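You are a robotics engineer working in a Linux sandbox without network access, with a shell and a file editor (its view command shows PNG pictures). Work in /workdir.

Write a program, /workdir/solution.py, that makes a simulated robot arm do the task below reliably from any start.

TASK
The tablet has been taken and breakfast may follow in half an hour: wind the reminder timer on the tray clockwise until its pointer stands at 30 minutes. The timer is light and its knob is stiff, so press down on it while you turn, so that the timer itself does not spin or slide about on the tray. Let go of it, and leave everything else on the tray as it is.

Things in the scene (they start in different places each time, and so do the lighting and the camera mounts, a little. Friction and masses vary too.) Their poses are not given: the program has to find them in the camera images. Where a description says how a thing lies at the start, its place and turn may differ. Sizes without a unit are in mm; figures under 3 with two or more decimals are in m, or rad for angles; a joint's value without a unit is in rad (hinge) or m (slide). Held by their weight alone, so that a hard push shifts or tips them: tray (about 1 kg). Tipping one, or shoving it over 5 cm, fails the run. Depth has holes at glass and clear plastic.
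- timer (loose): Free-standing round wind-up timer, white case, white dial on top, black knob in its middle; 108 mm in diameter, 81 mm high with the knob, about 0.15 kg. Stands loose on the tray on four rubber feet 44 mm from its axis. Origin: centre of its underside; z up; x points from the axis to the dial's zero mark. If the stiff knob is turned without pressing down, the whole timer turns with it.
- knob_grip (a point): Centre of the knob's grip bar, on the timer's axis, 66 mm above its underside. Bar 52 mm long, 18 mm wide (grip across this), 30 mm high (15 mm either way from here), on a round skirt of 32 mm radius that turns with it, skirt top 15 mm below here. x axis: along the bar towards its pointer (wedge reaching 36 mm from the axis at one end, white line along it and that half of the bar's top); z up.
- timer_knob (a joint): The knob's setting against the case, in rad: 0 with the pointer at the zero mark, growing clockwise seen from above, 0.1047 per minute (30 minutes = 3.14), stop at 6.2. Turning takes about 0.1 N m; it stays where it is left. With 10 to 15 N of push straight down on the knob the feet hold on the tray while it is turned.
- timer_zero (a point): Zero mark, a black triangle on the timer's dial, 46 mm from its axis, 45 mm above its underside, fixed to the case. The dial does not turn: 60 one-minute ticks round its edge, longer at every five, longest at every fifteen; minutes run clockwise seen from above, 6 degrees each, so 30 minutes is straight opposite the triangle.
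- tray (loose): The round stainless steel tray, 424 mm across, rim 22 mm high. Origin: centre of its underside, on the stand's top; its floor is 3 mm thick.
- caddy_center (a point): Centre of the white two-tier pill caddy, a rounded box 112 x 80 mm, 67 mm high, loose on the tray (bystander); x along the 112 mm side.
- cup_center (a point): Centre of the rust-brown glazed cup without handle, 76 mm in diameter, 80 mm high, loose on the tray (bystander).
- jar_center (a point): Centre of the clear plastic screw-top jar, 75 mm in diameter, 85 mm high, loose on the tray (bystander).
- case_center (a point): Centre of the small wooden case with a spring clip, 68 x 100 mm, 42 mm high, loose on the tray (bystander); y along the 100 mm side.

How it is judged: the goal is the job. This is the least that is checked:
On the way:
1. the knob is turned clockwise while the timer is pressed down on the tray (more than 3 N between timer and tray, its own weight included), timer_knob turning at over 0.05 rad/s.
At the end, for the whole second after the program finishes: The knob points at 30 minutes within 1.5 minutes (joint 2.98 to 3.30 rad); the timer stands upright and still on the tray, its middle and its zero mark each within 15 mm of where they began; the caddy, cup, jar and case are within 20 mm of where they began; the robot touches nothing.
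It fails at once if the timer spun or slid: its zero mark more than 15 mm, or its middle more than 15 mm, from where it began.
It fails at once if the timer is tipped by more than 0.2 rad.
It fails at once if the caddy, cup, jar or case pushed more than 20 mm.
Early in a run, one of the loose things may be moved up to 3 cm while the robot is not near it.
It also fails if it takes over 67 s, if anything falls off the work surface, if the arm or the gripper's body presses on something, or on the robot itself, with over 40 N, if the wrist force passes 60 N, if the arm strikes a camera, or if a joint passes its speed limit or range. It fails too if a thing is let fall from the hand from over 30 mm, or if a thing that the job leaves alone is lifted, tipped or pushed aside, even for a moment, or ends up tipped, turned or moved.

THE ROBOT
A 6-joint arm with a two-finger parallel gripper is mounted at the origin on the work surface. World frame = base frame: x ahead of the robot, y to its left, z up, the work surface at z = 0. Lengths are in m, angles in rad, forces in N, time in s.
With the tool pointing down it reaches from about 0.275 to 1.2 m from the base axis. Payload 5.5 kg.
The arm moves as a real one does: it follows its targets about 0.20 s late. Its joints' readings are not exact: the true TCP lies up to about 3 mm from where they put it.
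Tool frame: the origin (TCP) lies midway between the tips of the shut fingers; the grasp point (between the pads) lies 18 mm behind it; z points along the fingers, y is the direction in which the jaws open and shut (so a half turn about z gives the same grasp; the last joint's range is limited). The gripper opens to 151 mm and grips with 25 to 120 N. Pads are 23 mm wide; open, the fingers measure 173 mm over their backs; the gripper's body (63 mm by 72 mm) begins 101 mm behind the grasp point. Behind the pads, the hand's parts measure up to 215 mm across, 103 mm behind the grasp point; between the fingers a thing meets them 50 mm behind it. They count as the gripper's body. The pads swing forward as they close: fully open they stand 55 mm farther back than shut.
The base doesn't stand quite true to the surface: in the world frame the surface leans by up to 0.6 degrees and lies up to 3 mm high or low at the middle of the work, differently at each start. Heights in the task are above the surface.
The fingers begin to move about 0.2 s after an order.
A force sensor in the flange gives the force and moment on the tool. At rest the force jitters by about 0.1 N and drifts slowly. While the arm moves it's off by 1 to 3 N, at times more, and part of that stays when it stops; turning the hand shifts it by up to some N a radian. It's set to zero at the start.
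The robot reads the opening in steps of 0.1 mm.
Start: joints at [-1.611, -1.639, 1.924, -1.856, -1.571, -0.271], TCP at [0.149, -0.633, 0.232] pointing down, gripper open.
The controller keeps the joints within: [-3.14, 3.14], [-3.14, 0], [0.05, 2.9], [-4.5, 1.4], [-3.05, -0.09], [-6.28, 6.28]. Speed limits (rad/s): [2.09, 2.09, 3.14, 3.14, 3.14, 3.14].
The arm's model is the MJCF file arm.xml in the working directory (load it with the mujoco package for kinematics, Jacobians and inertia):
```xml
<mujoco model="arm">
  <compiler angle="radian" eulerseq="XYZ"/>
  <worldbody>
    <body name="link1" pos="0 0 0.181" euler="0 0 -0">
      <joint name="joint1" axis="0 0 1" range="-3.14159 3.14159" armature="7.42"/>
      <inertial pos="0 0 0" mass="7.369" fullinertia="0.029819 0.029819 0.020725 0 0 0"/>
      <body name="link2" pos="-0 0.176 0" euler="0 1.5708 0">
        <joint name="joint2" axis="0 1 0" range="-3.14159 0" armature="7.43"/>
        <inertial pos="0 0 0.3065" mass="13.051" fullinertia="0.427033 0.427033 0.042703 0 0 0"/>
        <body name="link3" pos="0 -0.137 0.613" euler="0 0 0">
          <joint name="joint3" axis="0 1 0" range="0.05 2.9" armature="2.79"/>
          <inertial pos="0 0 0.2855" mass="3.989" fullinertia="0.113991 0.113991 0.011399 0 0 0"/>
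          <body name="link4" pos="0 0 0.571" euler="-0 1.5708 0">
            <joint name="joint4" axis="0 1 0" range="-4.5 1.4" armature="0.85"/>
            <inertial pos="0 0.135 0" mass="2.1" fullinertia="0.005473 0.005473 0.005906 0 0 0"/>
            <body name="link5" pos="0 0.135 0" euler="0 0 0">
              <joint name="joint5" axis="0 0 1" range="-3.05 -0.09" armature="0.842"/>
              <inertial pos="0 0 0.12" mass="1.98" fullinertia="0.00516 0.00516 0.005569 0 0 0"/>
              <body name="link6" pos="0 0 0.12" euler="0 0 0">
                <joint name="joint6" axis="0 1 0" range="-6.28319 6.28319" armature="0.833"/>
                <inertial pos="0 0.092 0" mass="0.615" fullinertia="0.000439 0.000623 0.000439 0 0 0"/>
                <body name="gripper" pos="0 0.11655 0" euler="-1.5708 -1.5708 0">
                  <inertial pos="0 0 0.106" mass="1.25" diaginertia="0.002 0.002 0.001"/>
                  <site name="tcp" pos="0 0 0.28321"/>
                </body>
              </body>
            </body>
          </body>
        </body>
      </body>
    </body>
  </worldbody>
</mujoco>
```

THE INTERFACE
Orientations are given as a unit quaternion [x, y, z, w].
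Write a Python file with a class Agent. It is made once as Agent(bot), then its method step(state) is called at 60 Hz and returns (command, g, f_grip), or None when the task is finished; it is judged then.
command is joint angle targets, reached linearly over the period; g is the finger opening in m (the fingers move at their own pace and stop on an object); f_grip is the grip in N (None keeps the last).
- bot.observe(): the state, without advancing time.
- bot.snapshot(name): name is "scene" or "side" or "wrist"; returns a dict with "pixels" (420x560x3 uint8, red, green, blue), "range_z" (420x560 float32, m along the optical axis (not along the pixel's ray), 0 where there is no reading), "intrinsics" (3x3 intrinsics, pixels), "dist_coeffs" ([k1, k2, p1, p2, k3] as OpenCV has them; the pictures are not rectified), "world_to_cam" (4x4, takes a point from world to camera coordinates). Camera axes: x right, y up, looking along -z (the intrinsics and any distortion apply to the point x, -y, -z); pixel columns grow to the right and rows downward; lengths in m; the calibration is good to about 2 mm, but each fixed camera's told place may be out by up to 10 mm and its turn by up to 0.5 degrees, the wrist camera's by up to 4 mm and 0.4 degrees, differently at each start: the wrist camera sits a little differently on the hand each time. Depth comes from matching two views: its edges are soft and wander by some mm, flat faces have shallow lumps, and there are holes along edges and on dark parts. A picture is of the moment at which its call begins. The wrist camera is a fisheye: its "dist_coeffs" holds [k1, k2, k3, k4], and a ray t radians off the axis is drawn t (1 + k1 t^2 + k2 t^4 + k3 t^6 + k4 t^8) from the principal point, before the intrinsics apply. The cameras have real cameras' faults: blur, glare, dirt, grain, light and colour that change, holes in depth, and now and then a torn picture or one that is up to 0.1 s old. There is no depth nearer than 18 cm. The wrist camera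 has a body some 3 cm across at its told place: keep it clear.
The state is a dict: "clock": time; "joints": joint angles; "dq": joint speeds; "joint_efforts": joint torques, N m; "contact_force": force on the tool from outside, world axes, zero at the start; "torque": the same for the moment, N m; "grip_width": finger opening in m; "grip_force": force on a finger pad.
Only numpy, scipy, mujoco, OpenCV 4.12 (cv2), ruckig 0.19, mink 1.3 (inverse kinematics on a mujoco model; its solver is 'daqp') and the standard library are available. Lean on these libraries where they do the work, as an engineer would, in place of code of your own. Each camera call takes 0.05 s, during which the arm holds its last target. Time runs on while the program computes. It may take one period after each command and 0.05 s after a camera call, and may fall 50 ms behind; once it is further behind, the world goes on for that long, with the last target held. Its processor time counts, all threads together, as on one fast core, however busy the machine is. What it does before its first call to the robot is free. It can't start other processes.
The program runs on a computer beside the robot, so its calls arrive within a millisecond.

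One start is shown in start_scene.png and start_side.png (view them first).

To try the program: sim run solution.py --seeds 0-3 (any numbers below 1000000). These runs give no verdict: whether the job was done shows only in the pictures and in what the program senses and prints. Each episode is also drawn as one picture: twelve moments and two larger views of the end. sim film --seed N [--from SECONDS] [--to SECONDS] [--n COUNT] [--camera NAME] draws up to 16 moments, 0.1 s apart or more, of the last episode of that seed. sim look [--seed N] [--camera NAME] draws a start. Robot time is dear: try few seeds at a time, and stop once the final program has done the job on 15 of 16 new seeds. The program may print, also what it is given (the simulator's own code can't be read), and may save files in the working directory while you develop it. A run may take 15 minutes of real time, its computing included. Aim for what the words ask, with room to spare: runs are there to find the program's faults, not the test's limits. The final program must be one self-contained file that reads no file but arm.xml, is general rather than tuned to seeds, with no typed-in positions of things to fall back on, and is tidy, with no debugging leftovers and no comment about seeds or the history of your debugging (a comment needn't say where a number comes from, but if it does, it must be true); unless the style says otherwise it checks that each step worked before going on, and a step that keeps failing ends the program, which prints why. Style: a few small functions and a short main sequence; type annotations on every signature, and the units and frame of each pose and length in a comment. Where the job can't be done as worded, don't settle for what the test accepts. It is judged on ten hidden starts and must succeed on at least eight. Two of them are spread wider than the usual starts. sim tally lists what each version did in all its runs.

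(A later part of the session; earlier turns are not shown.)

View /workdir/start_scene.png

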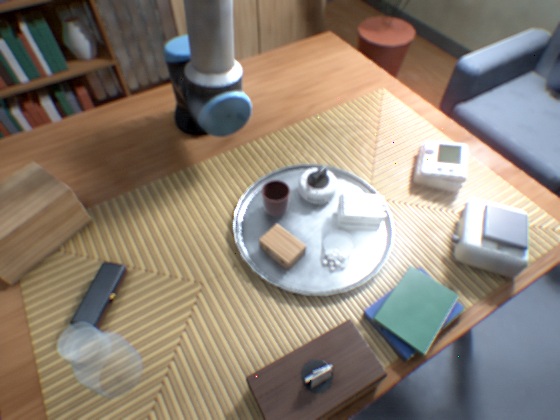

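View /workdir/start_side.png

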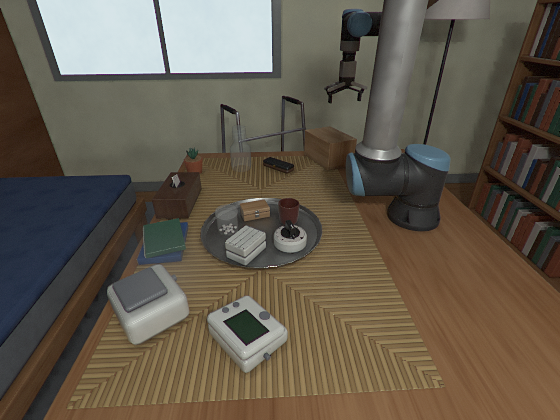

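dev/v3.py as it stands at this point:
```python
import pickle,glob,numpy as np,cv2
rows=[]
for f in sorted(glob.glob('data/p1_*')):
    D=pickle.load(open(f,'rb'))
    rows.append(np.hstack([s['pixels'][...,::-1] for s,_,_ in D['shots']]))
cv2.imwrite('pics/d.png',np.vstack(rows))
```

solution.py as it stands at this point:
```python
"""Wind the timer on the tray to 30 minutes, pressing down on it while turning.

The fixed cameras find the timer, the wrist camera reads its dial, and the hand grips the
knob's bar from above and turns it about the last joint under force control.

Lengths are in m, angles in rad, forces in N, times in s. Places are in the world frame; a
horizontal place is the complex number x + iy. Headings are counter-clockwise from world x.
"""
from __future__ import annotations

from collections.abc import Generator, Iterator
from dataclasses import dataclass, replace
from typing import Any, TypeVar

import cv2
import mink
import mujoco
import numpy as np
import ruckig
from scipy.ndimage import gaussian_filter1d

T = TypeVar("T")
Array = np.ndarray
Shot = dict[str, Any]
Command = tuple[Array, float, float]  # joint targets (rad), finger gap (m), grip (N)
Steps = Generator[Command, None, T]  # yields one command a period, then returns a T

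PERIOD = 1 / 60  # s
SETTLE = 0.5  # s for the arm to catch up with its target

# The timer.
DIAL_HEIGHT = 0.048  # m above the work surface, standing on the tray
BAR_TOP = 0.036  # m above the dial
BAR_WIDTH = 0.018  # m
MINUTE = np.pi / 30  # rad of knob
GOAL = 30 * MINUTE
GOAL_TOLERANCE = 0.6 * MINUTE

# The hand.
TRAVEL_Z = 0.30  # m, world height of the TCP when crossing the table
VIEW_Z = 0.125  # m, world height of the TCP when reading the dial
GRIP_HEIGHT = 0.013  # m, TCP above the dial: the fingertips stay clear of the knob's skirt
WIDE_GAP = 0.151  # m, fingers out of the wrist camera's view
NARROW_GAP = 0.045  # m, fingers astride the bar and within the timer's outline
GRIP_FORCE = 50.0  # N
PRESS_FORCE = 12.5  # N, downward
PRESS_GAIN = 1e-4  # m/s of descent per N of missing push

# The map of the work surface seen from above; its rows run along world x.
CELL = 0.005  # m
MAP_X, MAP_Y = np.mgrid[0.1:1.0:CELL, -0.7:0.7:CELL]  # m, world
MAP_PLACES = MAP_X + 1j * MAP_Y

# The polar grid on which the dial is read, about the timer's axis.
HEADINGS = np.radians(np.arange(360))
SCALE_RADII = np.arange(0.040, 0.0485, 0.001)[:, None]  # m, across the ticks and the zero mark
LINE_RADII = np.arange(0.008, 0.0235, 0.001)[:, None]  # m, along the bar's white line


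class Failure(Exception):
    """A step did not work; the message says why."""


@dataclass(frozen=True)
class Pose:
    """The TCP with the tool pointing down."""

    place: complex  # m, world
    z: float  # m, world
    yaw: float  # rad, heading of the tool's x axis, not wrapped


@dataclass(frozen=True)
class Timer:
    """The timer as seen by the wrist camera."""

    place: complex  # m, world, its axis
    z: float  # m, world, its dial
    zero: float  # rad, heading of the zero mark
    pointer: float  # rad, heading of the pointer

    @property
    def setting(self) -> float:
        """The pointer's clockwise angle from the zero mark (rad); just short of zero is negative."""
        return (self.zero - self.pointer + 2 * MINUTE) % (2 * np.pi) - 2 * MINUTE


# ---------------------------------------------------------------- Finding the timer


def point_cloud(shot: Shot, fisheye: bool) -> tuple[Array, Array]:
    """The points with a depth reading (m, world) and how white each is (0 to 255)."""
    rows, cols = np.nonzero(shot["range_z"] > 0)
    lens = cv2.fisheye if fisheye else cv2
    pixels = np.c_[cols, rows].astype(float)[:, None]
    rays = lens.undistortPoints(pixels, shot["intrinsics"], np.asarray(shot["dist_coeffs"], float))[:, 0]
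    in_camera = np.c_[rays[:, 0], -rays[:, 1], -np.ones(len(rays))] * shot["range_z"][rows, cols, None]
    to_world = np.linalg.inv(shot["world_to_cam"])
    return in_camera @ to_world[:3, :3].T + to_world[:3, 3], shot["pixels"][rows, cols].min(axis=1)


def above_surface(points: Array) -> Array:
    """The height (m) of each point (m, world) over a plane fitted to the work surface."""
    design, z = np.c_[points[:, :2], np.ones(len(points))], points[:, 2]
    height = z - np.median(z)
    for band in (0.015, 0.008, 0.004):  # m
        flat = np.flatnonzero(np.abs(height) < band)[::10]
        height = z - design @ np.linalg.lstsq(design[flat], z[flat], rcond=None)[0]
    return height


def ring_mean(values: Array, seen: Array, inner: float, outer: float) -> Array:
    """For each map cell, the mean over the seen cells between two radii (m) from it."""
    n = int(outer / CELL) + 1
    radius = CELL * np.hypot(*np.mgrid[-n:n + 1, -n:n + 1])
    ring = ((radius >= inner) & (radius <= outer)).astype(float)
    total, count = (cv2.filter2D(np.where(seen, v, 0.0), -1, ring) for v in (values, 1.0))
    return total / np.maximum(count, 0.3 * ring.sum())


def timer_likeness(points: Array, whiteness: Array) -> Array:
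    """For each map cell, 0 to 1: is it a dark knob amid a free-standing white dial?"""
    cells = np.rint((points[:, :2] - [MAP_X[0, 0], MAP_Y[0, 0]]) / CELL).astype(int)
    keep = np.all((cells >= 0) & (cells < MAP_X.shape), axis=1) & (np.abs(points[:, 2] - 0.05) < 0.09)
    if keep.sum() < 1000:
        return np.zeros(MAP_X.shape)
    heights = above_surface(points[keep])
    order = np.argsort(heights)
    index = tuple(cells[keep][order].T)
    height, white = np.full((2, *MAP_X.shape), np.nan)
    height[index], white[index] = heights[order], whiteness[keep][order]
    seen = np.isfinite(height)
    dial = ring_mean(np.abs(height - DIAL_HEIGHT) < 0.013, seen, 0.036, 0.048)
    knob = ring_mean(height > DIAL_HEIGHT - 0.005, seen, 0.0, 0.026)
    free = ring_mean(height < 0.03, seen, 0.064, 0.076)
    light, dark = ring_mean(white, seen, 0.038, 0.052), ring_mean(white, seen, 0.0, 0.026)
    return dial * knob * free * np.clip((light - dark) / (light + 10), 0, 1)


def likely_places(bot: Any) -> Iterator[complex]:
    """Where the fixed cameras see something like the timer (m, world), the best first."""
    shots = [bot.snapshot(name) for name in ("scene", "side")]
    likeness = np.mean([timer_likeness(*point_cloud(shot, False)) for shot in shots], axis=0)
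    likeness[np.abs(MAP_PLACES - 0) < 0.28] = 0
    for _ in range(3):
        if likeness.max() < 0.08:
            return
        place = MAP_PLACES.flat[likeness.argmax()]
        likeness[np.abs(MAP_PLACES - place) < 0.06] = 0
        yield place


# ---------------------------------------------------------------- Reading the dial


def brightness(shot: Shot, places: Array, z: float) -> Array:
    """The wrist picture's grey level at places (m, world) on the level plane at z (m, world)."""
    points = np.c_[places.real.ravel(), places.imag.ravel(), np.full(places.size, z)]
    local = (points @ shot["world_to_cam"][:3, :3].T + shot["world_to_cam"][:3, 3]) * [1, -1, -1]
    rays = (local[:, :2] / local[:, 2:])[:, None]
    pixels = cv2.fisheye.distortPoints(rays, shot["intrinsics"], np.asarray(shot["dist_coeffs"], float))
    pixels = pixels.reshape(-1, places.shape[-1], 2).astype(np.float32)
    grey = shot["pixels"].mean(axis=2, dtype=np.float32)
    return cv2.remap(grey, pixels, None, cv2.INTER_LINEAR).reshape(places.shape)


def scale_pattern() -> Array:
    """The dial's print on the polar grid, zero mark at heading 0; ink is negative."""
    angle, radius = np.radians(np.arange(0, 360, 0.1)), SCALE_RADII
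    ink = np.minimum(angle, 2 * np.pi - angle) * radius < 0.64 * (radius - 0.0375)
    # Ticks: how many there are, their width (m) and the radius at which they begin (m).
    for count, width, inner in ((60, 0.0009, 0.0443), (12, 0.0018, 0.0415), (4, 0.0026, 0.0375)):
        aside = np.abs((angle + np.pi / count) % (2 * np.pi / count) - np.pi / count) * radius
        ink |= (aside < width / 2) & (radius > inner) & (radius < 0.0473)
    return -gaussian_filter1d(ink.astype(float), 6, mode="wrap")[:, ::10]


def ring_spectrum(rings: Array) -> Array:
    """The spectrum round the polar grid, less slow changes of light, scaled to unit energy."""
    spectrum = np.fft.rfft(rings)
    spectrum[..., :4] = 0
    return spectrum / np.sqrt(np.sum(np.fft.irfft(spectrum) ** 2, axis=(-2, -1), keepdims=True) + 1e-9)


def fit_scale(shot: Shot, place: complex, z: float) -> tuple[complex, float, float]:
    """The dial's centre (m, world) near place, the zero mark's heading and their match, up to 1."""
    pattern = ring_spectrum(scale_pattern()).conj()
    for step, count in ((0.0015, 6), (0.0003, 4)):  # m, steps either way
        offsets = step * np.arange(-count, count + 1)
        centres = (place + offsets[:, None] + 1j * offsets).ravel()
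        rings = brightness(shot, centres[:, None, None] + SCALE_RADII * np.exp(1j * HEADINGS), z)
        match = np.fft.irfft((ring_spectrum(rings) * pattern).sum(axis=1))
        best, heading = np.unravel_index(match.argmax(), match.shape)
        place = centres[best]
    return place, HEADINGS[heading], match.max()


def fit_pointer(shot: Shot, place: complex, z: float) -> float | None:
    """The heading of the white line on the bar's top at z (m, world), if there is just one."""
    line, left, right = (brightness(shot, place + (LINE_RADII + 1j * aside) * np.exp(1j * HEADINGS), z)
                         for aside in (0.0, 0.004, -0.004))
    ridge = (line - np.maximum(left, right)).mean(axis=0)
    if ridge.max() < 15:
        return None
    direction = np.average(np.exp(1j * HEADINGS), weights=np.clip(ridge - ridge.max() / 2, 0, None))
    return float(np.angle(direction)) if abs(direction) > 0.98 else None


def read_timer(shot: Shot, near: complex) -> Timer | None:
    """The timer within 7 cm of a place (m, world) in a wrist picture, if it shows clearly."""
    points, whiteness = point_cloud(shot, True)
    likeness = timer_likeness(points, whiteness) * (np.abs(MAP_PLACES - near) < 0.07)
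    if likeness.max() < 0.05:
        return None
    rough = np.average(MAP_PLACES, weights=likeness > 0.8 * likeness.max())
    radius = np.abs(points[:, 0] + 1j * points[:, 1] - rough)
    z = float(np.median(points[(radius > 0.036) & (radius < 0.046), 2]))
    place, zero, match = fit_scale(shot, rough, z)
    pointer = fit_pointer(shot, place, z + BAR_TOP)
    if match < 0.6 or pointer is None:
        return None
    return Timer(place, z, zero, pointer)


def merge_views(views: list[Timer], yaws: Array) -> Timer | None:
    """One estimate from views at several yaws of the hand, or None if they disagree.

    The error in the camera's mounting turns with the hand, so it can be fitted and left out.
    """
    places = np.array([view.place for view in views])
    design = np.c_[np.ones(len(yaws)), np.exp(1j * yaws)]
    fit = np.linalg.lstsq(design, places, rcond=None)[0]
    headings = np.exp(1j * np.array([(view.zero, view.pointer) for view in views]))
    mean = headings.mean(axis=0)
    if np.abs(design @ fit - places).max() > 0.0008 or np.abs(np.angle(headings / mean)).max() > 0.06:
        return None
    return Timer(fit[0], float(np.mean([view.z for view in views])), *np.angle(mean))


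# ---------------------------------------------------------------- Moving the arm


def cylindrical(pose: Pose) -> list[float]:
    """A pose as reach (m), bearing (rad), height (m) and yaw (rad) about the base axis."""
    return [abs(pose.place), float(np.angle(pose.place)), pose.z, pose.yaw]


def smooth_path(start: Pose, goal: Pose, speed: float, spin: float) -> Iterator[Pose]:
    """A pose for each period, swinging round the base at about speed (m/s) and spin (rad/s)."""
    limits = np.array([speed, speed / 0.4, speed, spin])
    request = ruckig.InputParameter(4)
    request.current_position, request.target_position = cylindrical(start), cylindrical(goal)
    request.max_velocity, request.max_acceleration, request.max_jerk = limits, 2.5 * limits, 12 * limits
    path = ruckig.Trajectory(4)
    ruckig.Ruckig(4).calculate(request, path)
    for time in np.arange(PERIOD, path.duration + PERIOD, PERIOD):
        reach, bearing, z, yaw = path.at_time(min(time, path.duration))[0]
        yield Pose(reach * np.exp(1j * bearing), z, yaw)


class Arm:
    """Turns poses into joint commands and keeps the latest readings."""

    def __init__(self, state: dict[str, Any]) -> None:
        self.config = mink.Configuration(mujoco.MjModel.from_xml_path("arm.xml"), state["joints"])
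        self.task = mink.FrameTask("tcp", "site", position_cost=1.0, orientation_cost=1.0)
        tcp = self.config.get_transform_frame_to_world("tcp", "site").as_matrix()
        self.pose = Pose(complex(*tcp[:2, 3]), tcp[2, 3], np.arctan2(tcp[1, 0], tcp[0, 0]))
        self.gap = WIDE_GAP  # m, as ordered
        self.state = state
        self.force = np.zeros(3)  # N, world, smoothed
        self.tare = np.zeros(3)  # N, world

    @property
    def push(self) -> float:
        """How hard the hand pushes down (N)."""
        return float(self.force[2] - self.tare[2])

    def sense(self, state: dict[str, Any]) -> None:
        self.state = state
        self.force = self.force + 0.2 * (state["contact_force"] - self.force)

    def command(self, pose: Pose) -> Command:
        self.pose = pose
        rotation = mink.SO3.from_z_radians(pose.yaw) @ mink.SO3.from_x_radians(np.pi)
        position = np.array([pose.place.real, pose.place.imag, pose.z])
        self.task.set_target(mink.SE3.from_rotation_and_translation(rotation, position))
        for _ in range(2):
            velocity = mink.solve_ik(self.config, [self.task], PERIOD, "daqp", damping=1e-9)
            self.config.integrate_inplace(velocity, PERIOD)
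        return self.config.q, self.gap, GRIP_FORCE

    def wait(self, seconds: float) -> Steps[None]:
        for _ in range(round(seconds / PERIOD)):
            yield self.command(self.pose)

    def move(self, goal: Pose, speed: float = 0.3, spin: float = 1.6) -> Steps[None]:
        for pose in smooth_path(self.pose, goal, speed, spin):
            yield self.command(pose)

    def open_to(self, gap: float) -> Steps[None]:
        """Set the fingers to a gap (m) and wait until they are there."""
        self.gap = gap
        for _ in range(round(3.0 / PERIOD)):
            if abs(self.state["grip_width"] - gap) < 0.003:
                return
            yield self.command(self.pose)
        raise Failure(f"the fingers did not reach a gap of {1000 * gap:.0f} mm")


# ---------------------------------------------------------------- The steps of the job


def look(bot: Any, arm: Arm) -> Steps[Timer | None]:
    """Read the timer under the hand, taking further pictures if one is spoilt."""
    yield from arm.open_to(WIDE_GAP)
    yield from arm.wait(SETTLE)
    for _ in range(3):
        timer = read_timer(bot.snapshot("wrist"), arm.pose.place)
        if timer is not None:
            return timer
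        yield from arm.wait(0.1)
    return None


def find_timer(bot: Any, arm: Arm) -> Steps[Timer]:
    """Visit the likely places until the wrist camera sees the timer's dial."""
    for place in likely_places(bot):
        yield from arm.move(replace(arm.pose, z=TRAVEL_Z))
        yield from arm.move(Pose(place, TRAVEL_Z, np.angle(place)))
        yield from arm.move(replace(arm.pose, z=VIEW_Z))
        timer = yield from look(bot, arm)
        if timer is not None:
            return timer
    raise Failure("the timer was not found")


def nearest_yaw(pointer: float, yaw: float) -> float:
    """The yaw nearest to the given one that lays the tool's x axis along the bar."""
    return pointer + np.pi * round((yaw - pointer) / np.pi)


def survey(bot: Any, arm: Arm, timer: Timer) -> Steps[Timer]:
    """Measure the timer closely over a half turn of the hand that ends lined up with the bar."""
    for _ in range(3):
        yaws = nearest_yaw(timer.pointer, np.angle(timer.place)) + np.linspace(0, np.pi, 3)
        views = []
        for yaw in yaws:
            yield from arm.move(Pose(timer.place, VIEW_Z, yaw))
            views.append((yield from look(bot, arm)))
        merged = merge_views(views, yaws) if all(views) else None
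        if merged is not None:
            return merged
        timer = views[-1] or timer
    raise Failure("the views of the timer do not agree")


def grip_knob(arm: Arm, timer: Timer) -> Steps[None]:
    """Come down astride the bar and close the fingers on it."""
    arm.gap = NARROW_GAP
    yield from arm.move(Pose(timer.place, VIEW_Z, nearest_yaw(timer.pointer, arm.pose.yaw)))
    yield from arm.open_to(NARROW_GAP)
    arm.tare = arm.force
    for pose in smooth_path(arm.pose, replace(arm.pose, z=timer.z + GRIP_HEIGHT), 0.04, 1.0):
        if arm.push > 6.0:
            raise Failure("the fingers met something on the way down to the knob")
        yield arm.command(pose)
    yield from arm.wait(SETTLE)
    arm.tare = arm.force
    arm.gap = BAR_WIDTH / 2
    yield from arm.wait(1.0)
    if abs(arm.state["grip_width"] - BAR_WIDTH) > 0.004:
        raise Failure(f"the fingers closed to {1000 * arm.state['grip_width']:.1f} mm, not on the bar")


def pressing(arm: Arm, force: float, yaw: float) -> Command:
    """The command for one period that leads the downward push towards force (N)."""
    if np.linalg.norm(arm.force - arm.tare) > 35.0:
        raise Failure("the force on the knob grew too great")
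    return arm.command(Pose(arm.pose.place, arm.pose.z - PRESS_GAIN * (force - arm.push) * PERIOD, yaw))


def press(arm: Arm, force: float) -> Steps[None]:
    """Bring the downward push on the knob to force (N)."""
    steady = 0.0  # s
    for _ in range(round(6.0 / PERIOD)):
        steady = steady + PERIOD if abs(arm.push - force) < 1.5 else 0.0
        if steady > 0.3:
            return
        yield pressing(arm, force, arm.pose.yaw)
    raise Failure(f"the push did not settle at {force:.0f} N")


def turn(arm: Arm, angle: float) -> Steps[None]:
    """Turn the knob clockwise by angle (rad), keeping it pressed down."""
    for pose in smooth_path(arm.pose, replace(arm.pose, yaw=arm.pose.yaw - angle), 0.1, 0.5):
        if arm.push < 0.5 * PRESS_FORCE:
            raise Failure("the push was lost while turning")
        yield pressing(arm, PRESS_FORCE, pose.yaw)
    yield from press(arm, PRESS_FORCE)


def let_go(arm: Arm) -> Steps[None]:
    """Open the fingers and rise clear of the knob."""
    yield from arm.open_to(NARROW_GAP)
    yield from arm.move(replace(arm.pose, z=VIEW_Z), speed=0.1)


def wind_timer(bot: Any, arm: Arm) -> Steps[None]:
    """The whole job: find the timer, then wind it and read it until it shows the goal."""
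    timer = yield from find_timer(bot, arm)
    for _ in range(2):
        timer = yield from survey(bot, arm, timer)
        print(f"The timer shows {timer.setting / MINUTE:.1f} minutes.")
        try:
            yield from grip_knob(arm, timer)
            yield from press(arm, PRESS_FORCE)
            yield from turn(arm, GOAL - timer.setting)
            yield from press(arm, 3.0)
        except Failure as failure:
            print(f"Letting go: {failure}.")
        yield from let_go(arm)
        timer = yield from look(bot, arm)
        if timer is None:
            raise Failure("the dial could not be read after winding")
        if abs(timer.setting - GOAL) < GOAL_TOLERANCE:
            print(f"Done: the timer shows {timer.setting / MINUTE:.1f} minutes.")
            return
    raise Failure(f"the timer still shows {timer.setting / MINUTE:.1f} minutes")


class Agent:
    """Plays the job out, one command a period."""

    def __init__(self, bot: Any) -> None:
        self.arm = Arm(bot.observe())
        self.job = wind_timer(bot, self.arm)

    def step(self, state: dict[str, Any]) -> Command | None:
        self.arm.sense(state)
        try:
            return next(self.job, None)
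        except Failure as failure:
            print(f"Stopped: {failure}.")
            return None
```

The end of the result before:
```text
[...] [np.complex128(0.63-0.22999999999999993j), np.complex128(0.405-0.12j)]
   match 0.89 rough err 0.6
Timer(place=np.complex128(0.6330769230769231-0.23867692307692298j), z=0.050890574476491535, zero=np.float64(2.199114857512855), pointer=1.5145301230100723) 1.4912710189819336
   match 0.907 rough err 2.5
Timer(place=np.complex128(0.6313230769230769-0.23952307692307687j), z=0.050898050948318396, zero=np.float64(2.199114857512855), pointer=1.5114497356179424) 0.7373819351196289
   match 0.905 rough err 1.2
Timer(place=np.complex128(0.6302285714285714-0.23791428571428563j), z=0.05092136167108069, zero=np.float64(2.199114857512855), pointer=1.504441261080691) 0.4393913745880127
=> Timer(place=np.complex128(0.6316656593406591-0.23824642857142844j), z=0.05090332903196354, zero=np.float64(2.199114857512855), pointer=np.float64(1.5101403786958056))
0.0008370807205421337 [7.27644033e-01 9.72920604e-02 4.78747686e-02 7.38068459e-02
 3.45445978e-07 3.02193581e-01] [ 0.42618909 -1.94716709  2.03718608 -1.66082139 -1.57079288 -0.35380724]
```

```bash
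cd /workdir; cat > dev/p.py <<'E'
import pickle,sys,numpy as np,cv2,mujoco
m=mujoco.MjModel.from_xml_path('arm.xml'); d=mujoco.MjData(m)
def plot(series,t,title,w=900,h=190):
    im=np.full((h,w,3),255,np.uint8); lo=min(s.min() for s in series); hi=max(s.max() for s in series)+1e-9
    for y in np.linspace(lo,hi,5):
        v=int(h-8-(y-lo)/(hi-lo)*(h-22)); cv2.line(im,(0,v),(w,v),(225,)*3); cv2.putText(im,f'{y:.3g}',(2,v),0,.4,(0,0,0))
    for x in range(int(t[0])+1,int(t[-1])+1):
        u=int(45+(x-t[0])/(t[-1]-t[0])*(w-50)); cv2.line(im,(u,0),(u,h),(225,)*3); cv2.putText(im,str(x),(u,h-1),0,.35,(0,0,0))
    for s,c in zip(series,[(0,0,255),(0,150,0),(255,0,0)]):
        cv2.polylines(im,[np.c_[45+(t-t[0])/(t[-1]-t[0])*(w-50),h-8-(s-lo)/(hi-lo)*(h-22)].astype(np.int32)],False,c)
    cv2.putText(im,title,(300,12),0,.45,(0,0,0)); return im
cols=[]
for f in sys.argv[1:]:
    L=pickle.load(open(f,'rb'))['log']; P=np.array([l[1] for l in L]); k=np.flatnonzero(P[:,2]<P[:,2].min()+.004); L=L[k[0]-10:k[-1]+10]
    t=np.array([l[0]['clock'] for l in L]); P=np.array([l[1] for l in L]); X=[]
    for l in L: d.qpos[:]=l[0]['joints']; mujoco.mj_kinematics(m,d); X.append(d.site_xpos[0].copy())
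    X=np.array(X); F=np.array([l[0]['contact_force']-l[4] for l in L]); M=np.array([l[0]['torque'] for l in L])
    cols.append(np.vstack([plot(F.T,t,'F '+f),plot((M-M[15]).T,t,'M'),plot([np.minimum(P[:,2],P[:,2].min()+.003)*1e3,np.minimum(X[:,2],P[:,2].min()+.003)*1e3],t,'z cmd, meas'),plot(((X-P[:,:3])[:,:2]*1e3).T,t,'xy err'),plot([P[:,3]],t,'yaw'),plot([np.array([l[0]['grip_width']*1e3 for l in L]),np.array([l[0]['grip_force'] for l in L])],t,'gap, grip')]))
cv2.imwrite('pics/d.png',np.hstack(cols))
E
cat solution.py dev/tail.py > dev/run.py; sim run dev/run.py --seeds 4 && python dev/p.py $(ls -t data/r_* | head -1)
```

View /workdir/pics/d.png

```text
seed 4: ran (29.82 s, 2.5 s of it while the program computed)
  peaks (forces smoothed over 0.04 s; joint_speed as a share of its limit): {'wrist_N': 14.77, 'joint_speed': 0.5}
  printed:
      read (np.complex128(484.4-116.9j), 48.0, np.float64(157.0), np.float64(113.5), np.float64(7.25))
      read (np.complex128(483.6-118.6j), 48.1, np.float64(157.0), np.float64(114.0), np.float64(7.17))
      read (np.complex128(484-115.5j), 48.0, np.float64(157.0), np.float64(113.5), np.float64(7.26))
      read (np.complex128(481-114.9j), 48.0, np.float64(157.0), np.float64(112.7), np.float64(7.38))
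    The timer shows 7.3 minutes.
      read (np.complex128(485.1-117.3j), 47.9, np.float64(157.0), np.float64(-22.3), np.float64(29.88))
    Done: the timer shows 29.9 minutes.
    data/r_482_-116.pkl
seed 4 drawn, picture: /workdir/pics/film_8_4.png
1 run
```

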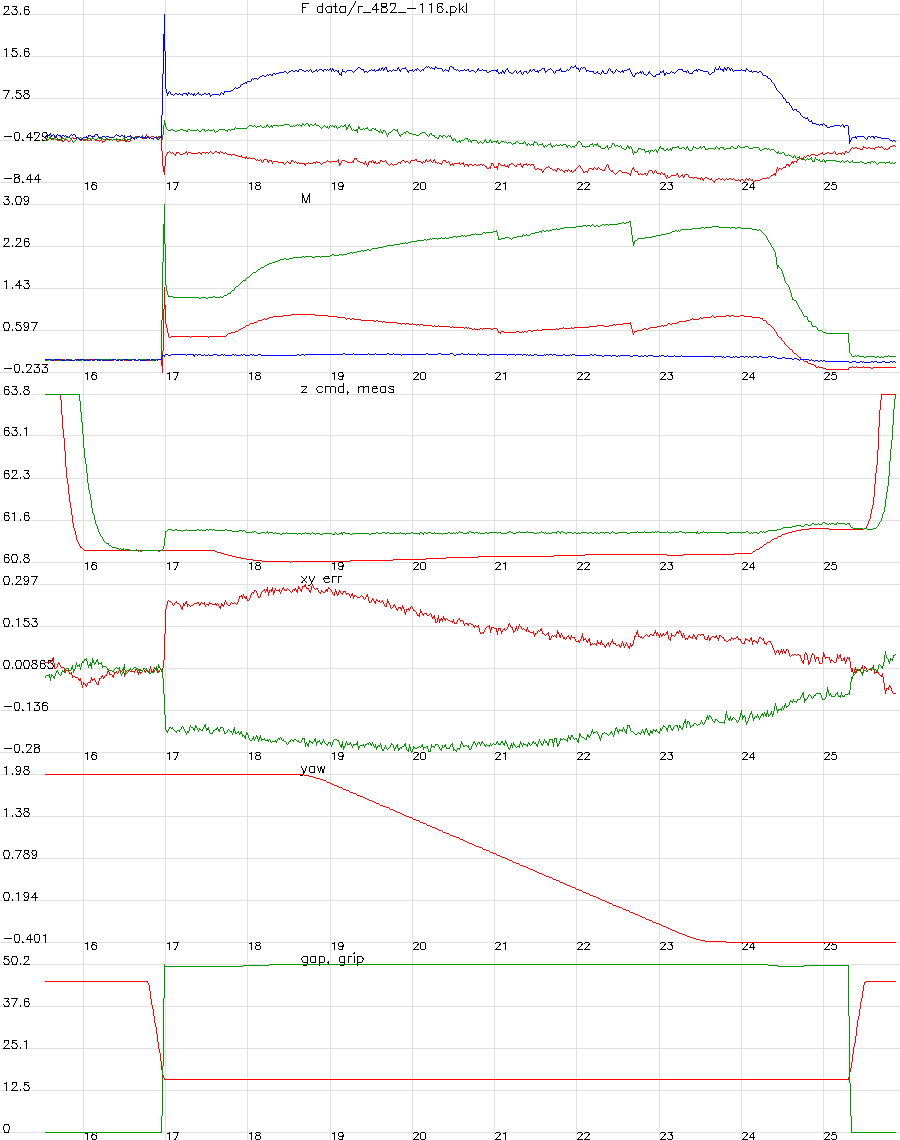

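View /workdir/pics/film_8_4.png

```bash
cd /workdir; sim tally; sim film --seed 4 --from 15 --to 27 --n 12 --camera wrist; python - <<'E'
import pickle
L=pickle.load(open('data/r_482_-116.pkl','rb'))['log']
for l in L:
    if 16.85<l[0]['clock']<17.1: print(round(l[0]['clock'],3),l[0]['grip_width'],l[0]['grip_force'],l[0]['contact_force']-l[4])
E
```

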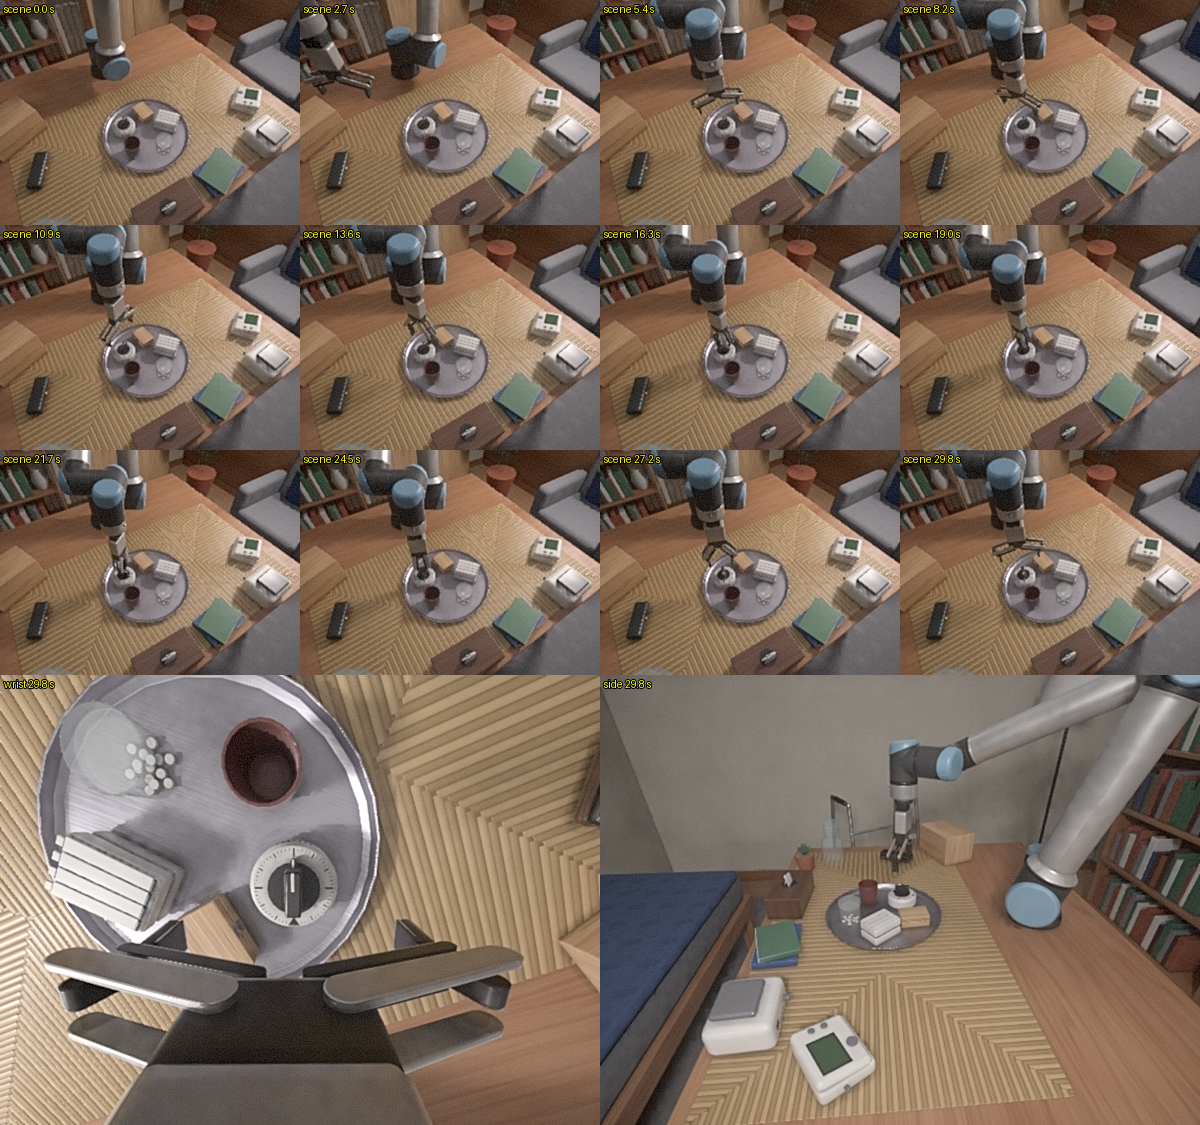

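```text
version 1, dev/probe0.py: 4 runs, on seeds 0-3; peak wrist force 0 N, highest fall 0 mm, largest shift of a thing to be left alone 0 mm
version 2, dev/probe1.py: 3 runs, on seeds 4-6; peak wrist force 2 N, highest fall 0 mm, largest shift of a thing to be left alone 0 mm
version 3, dev/run.py: 1 runs, on seeds 4; peak wrist force 15 N, highest fall 0 mm, largest shift of a thing to be left alone 1 mm
The program as it stands hasn't run.
picture: /workdir/pics/part_0_4.png
16.867 0.033411 0.0 [ 0.13030966 -0.01730836  0.01038943]
16.883 0.030747 0.0 [-0.16971178  0.18336896  0.00517486]
16.9 0.028083 0.0 [ 0.04775888 -0.25928862 -0.08822152]
16.917 0.025419 0.0 [ 0.26007454  0.01374105 -0.24345283]
16.933 0.022755 0.0 [ 0.20022424 -0.01302857  0.11889477]
16.95 0.01998 0.0 [0.06883055 0.17545354 0.06956712]
16.967 0.017427 9.690449237823486 [-4.92220917 -0.3002609   8.44625269]
16.983 0.015762 50.16393721103668 [-7.05359496  3.38292033 23.60416033]
17.0 0.015762 49.34627830982208 [-3.86134234  2.30906404  9.78556577]
17.017 0.015762 49.38579618930817 [-2.83770397  1.49848692  8.00043735]
17.033 0.015762 49.43847298622131 [-2.85962611  1.35218163  8.48845188]
17.05 0.015762 49.435266852378845 [-2.57207319  1.29448881  8.74308893]
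17.067 0.015762 49.43512737751007 [-2.94568318  1.51715904  8.19583138]
17.083 0.015762 49.43298876285553 [-2.87036108  1.54529491  8.34075273]
```

```bash
cd /workdir; python - <<'E'
s=open('solution.py').read()
def rep(a,b):
    global s
    assert s.count(a)==1,a
    s=s.replace(a,b)
rep("np.abs(MAP_PLACES - 0) < 0.28] = 0","np.abs(MAP_PLACES) < MIN_REACH] = 0")
rep("# The hand.\n","# The hand.\nMIN_REACH = 0.275  # m from the base axis\n")
rep("BAR_WIDTH = 0.018  # m\n","BAR_WIDTH = 0.018  # m\nZERO_RADIUS = 0.046  # m from the axis to the zero mark\n")
rep('''- 2 * MINUTE

''','''- 2 * MINUTE

    @property
    def zero_place(self) -> complex:
        """The zero mark (m, world)."""
        return self.place + ZERO_RADIUS * np.exp(1j * self.zero)

''')
rep('''    """Read the timer under the hand, taking further pictures if one is spoilt."""
    yield from arm.open_to(WIDE_GAP)
    yield from arm.wait(SETTLE)
    for _ in range(3):
        timer = read_timer(bot.snapshot("wrist"), arm.pose.place)
        if timer is not None:
            return timer
        yield from arm.wait(0.1)
    return None
''','''    """Read the timer under the hand; if a picture is spoilt, turn the hand a little for another."""
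    yield from arm.open_to(WIDE_GAP)
    for nudge in (0.0, 0.3, 0.4):  # rad
        yield from arm.move(replace(arm.pose, yaw=arm.pose.yaw - nudge))
        yield from arm.wait(SETTLE)
        timer = read_timer(bot.snapshot("wrist"), arm.pose.place)
        if timer is not None:
            return timer
    return None
''')
rep('''        yaws = nearest_yaw(timer.pointer, np.angle(timer.place)) + np.linspace(0, np.pi, 3)
        views = []
        for yaw in yaws:
            yield from arm.move(Pose(timer.place, VIEW_Z, yaw))
            views.append((yield from look(bot, arm)))
        merged = merge_views(views, yaws) if all(views) else None
''','''        views, yaws = [], []
        for yaw in nearest_yaw(timer.pointer, np.angle(timer.place)) + np.linspace(0, np.pi, 3):
            yield from arm.move(Pose(timer.place, VIEW_Z, yaw))
            views.append((yield from look(bot, arm)))
            yaws.append(arm.pose.yaw)
        merged = merge_views(views, np.array(yaws)) if all(views) else None
''')
rep('''    arm.gap = BAR_WIDTH / 2
    yield from arm.wait(1.0)
    if abs(arm.state["grip_width"] - BAR_WIDTH) > 0.004:
''','''    for gap in np.arange(NARROW_GAP, BAR_WIDTH / 2, -CLOSING_SPEED * PERIOD):
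        arm.gap = gap
        yield arm.command(arm.pose)
    yield from arm.wait(SETTLE)
    if abs(arm.state["grip_width"] - BAR_WIDTH) > 0.005 or arm.state["grip_force"] < GRIP_FORCE / 2:
''')
rep("GRIP_FORCE = 50.0  # N\n","CLOSING_SPEED = 0.025  # m/s of gap\nGRIP_FORCE = 40.0  # N\n")
a=s.index("def wind_timer"); b=s.index("class Agent")
s=s[:a]+'''def wind(arm: Arm, timer: Timer) -> Steps[None]:
    """One try at setting the knob to the goal; the hand lets go whether or not it works."""
    try:
        yield from grip_knob(arm, timer)
        yield from press(arm, PRESS_FORCE)
        yield from turn(arm, GOAL - timer.setting)
        yield from press(arm, PARTING_FORCE)
    except Failure as failure:
        print(f"Letting go: {failure}.")
    yield from let_go(arm)


def inspect(bot: Any, arm: Arm, before: Timer) -> Steps[Timer]:
    """Read the dial after winding, and make sure that the timer's case has stayed put."""
    timer = yield from look(bot, arm)
    if timer is None:
        raise Failure("the dial could not be read after winding")
    if max(abs(timer.place - before.place), abs(timer.zero_place - before.zero_place)) > 0.015:
        raise Failure("the timer spun or slid on the tray")
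    return timer


def set_timer(bot: Any, arm: Arm) -> Steps[None]:
    """The whole job: find the timer, then wind it and read it until it shows the goal."""
    timer = yield from find_timer(bot, arm)
    for _ in range(2):
        timer = yield from survey(bot, arm, timer)
        print(f"The timer shows {timer.setting / MINUTE:.1f} minutes.")
        yield from wind(arm, timer)
        timer = yield from inspect(bot, arm, timer)
        if abs(timer.setting - GOAL) < GOAL_TOLERANCE:
            print(f"Done: the timer shows {timer.setting / MINUTE:.1f} minutes.")
            return
    raise Failure(f"the timer still shows {timer.setting / MINUTE:.1f} minutes")


'''+s[b:]
rep("wind_timer(bot","set_timer(bot")
rep("PRESS_GAIN =","PARTING_FORCE = 3.0  # N, downward, when the fingers open\nPRESS_GAIN =")
open('solution.py','w').write(s)
E
cat > dev/t2.py <<'E'
import sys; sys.path.insert(0,'.')
import solution as S, pickle,glob,numpy as np,cv2
rng=np.random.default_rng(0)
fs=S.fit_scale; M=[0]
def f(*a):
    r=fs(*a); M[0]=r[2]; return r
S.fit_scale=f
V,U=np.mgrid[:420,:560]
def blob(s): return np.exp(-((U-270-rng.normal()*30)**2+(V-190-rng.normal()*30)**2)/2/s**2)[...,None]
def tear(p):
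    p=p.copy(); r=rng.integers(140,240); p[r:]=np.roll(p[r:],rng.integers(3,15),1); return p
deg=dict(blur1=lambda p:cv2.GaussianBlur(p,(0,0),1.2),blur2=lambda p:cv2.GaussianBlur(p,(0,0),2.2),dark=lambda p:p*.3+rng.normal(0,5,p.shape),
 bright=lambda p:p*2.5,glare=lambda p:p+(255-p)*.8*blob(50),dirt=lambda p:p*(1-.8*blob(18)),tear=tear)
for name,g in deg.items():
    out=[]
    for fn in sorted(glob.glob('data/p1_*')):
        D=pickle.load(open(fn,'rb'))
        for s,pose,st in D['shots'][:2]:
            if 'ref' not in s: s['ref']=S.read_timer(s,complex(*D['p']))
            r=s['ref']; M[0]=0
            t=S.read_timer(dict(s,pixels=np.clip(g(s['pixels'].astype(float)),0,255).astype(np.uint8)),complex(*D['p'])+.03)
            out.append(f'None({M[0]:.2f})' if t is None else f'{abs(t.place-r.place)*1e3:.1f}mm/{np.degrees(t.setting-r.setting):.1f}d({M[0]:.2f})')
    print(name,*out)
E
OMP_NUM_THREADS=1 python dev/t2.py
```

```text
blur1 0.0mm/0.2d(0.79) 0.0mm/0.3d(0.78) 0.3mm/-1.2d(0.79) 0.0mm/-0.1d(0.79) 0.0mm/0.1d(0.80) 0.3mm/-0.3d(0.82)
blur2 0.3mm/-0.7d(0.62) 0.4mm/-1.0d(0.61) 0.3mm/-1.3d(0.63) 0.1mm/0.3d(0.62) 0.0mm/0.4d(0.64) 0.1mm/-0.6d(0.66)
dark 0.2mm/-0.4d(0.88) 0.0mm/0.1d(0.88) 0.2mm/-0.5d(0.86) 0.0mm/-0.0d(0.87) 0.1mm/-0.1d(0.88) 0.0mm/0.1d(0.88)
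bright 0.0mm/-0.2d(0.89) 0.2mm/-0.8d(0.86) 0.2mm/-0.7d(0.85) 0.0mm/-0.3d(0.86) 0.2mm/0.0d(0.87) 0.0mm/0.4d(0.85)
glare None(0.00) 0.3mm/-0.8d(0.89) None(0.00) 0.2mm/0.0d(0.85) None(0.00) 0.2mm/-0.5d(0.82)
dirt 0.0mm/-0.0d(0.91) 0.0mm/-0.1d(0.89) 0.3mm/-0.9d(0.87) 0.1mm/-0.1d(0.89) 0.3mm/0.1d(0.79) 0.0mm/0.0d(0.84)
tear 0.0mm/0.0d(0.83) 10.4mm/3.7d(0.64) None(0.59) None(0.59) 1.6mm/2.1d(0.70) None(0.58)
```

```bash
cd /workdir; sed -i 's|np.clip((light - dark) / (light + 10), 0, 1)|np.clip((light - dark) / (light + 10), 0.15, 1)|' solution.py; OMP_NUM_THREADS=1 python dev/t2.py | grep glare; cat solution.py dev/tail.py > dev/run.py; sim run dev/run.py --seeds 10-13 | sed 's/np.float64//g;s/np.complex128//g' && python dev/p.py $(ls -t data/r_* | head -2); sim tally
```

View /workdir/pics/d.png

```text
glare 0.2mm/-0.2d(0.86) 0.3mm/-0.5d(0.89) 0.3mm/-0.8d(0.87) 0.2mm/0.0d(0.85) 0.1mm/0.1d(0.85) 0.2mm/-0.5d(0.82)
seed 10: ran (30.64 s, 1.69 s of it while the program computed)
  peaks (forces smoothed over 0.04 s; joint_speed as a share of its limit): {'wrist_N': 14.02, 'joint_speed': 0.5}
  printed:
      read ((606.4-89.7j), 45.3, (0.0), (-31.8), (5.29))
      read ((607.7-89.8j), 45.3, (0.0), (-32.1), (5.36))
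      read ((603.4-91.9j), 45.4, (0.0), (-31.4), (5.23))
      read ((605.4-96.3j), 45.4, (0.0), (-30.6), (5.09))
    The timer shows 5.2 minutes.
      read ((606.6-89.8j), 45.3, (0.0), (-179.5), (29.91))
    Done: the timer shows 29.9 minutes.
    data/r_606_-93.pkl
seed 11: ran (30.6 s, 1.52 s of it while the program computed)
  peaks (forces smoothed over 0.04 s; joint_speed as a share of its limit): {'wrist_N': 15.83, 'joint_speed': 0.5}
  printed:
      read ((498.8-54.8j), 43.2, (339.0), (-49.2), (4.71))
      read ((498.3-53.1j), 43.2, (339.0), (-49.4), (4.73))
      read ((500.8-55.9j), 43.3, (339.0), (-50.3), (4.88))
      read ((503.2-53.4j), 43.2, (339.0), (-49.9), (4.82))
    The timer shows 4.8 minutes.
      read ((498.8-54.6j), 43.2, (339.0), (157.2), (30.29))
    Done: the timer shows 30.3 minutes.
    data/r_500_-53.pkl
seed 12: ran (30.48 s, 2.43 s of it while the program computed)
  peaks (forces smoothed over 0.04 s; joint_speed as a share of its limit): {'wrist_N': 14.67, 'joint_speed': 0.5}
  printed:
      read ((520.7+49j), 51.8, (312.0), (-111.4), (10.57))
      read ((517.8+51.1j), 51.7, (312.0), (-110.8), (10.46))
      read ((514.3+47.9j), 51.7, (312.0), (-111.3), (10.55))
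      read ((517.2+44.2j), 51.7, (312.0), (-111.5), (10.58))
    The timer shows 10.5 minutes.
      read ((514.6+49.3j), 51.7, (312.0), (131.6), (30.06))
    Done: the timer shows 30.1 minutes.
    data/r_517_47.pkl
seed 13: ran (30.36 s, 1.62 s of it while the program computed)
  peaks (forces smoothed over 0.04 s; joint_speed as a share of its limit): {'wrist_N': 13.91, 'joint_speed': 0.5}
  printed:
      read ((435.7+168.9j), 49.7, (103.0), (55.8), (7.86))
      read ((436.1+170.9j), 49.6, (103.0), (55.2), (7.97))
      read ((432.3+173.5j), 49.7, (103.0), (53.9), (8.18))
      read ((429.6+169.9j), 49.7, (103.0), (54.3), (8.11))
    The timer shows 8.1 minutes.
      read ((435.2+173j), 49.7, (103.0), (-76.3), (29.89))
    Done: the timer shows 29.9 minutes.
    data/r_432_170.pkl
seed 10 drawn, picture: /workdir/pics/film_12_10.png
seed 11 drawn, picture: /workdir/pics/film_12_11.png
seed 12 drawn, picture: /workdir/pics/film_12_12.png
seed 13 drawn, picture: /workdir/pics/film_12_13.png
4 run
version 1, dev/probe0.py: 4 runs, on seeds 0-3; peak wrist force 0 N, highest fall 0 mm, largest shift of a thing to be left alone 0 mm
version 2, dev/probe1.py: 3 runs, on seeds 4-6; peak wrist force 2 N, highest fall 0 mm, largest shift of a thing to be left alone 0 mm
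version 3, dev/run.py: 1 runs, on seeds 4; peak wrist force 15 N, highest fall 0 mm, largest shift of a thing to be left alone 1 mm
version 4, dev/run.py: 4 runs, on seeds 10-13; peak wrist force 16 N, highest fall 0 mm, largest shift of a thing to be left alone 1 mm
The program as it stands hasn't run.
```

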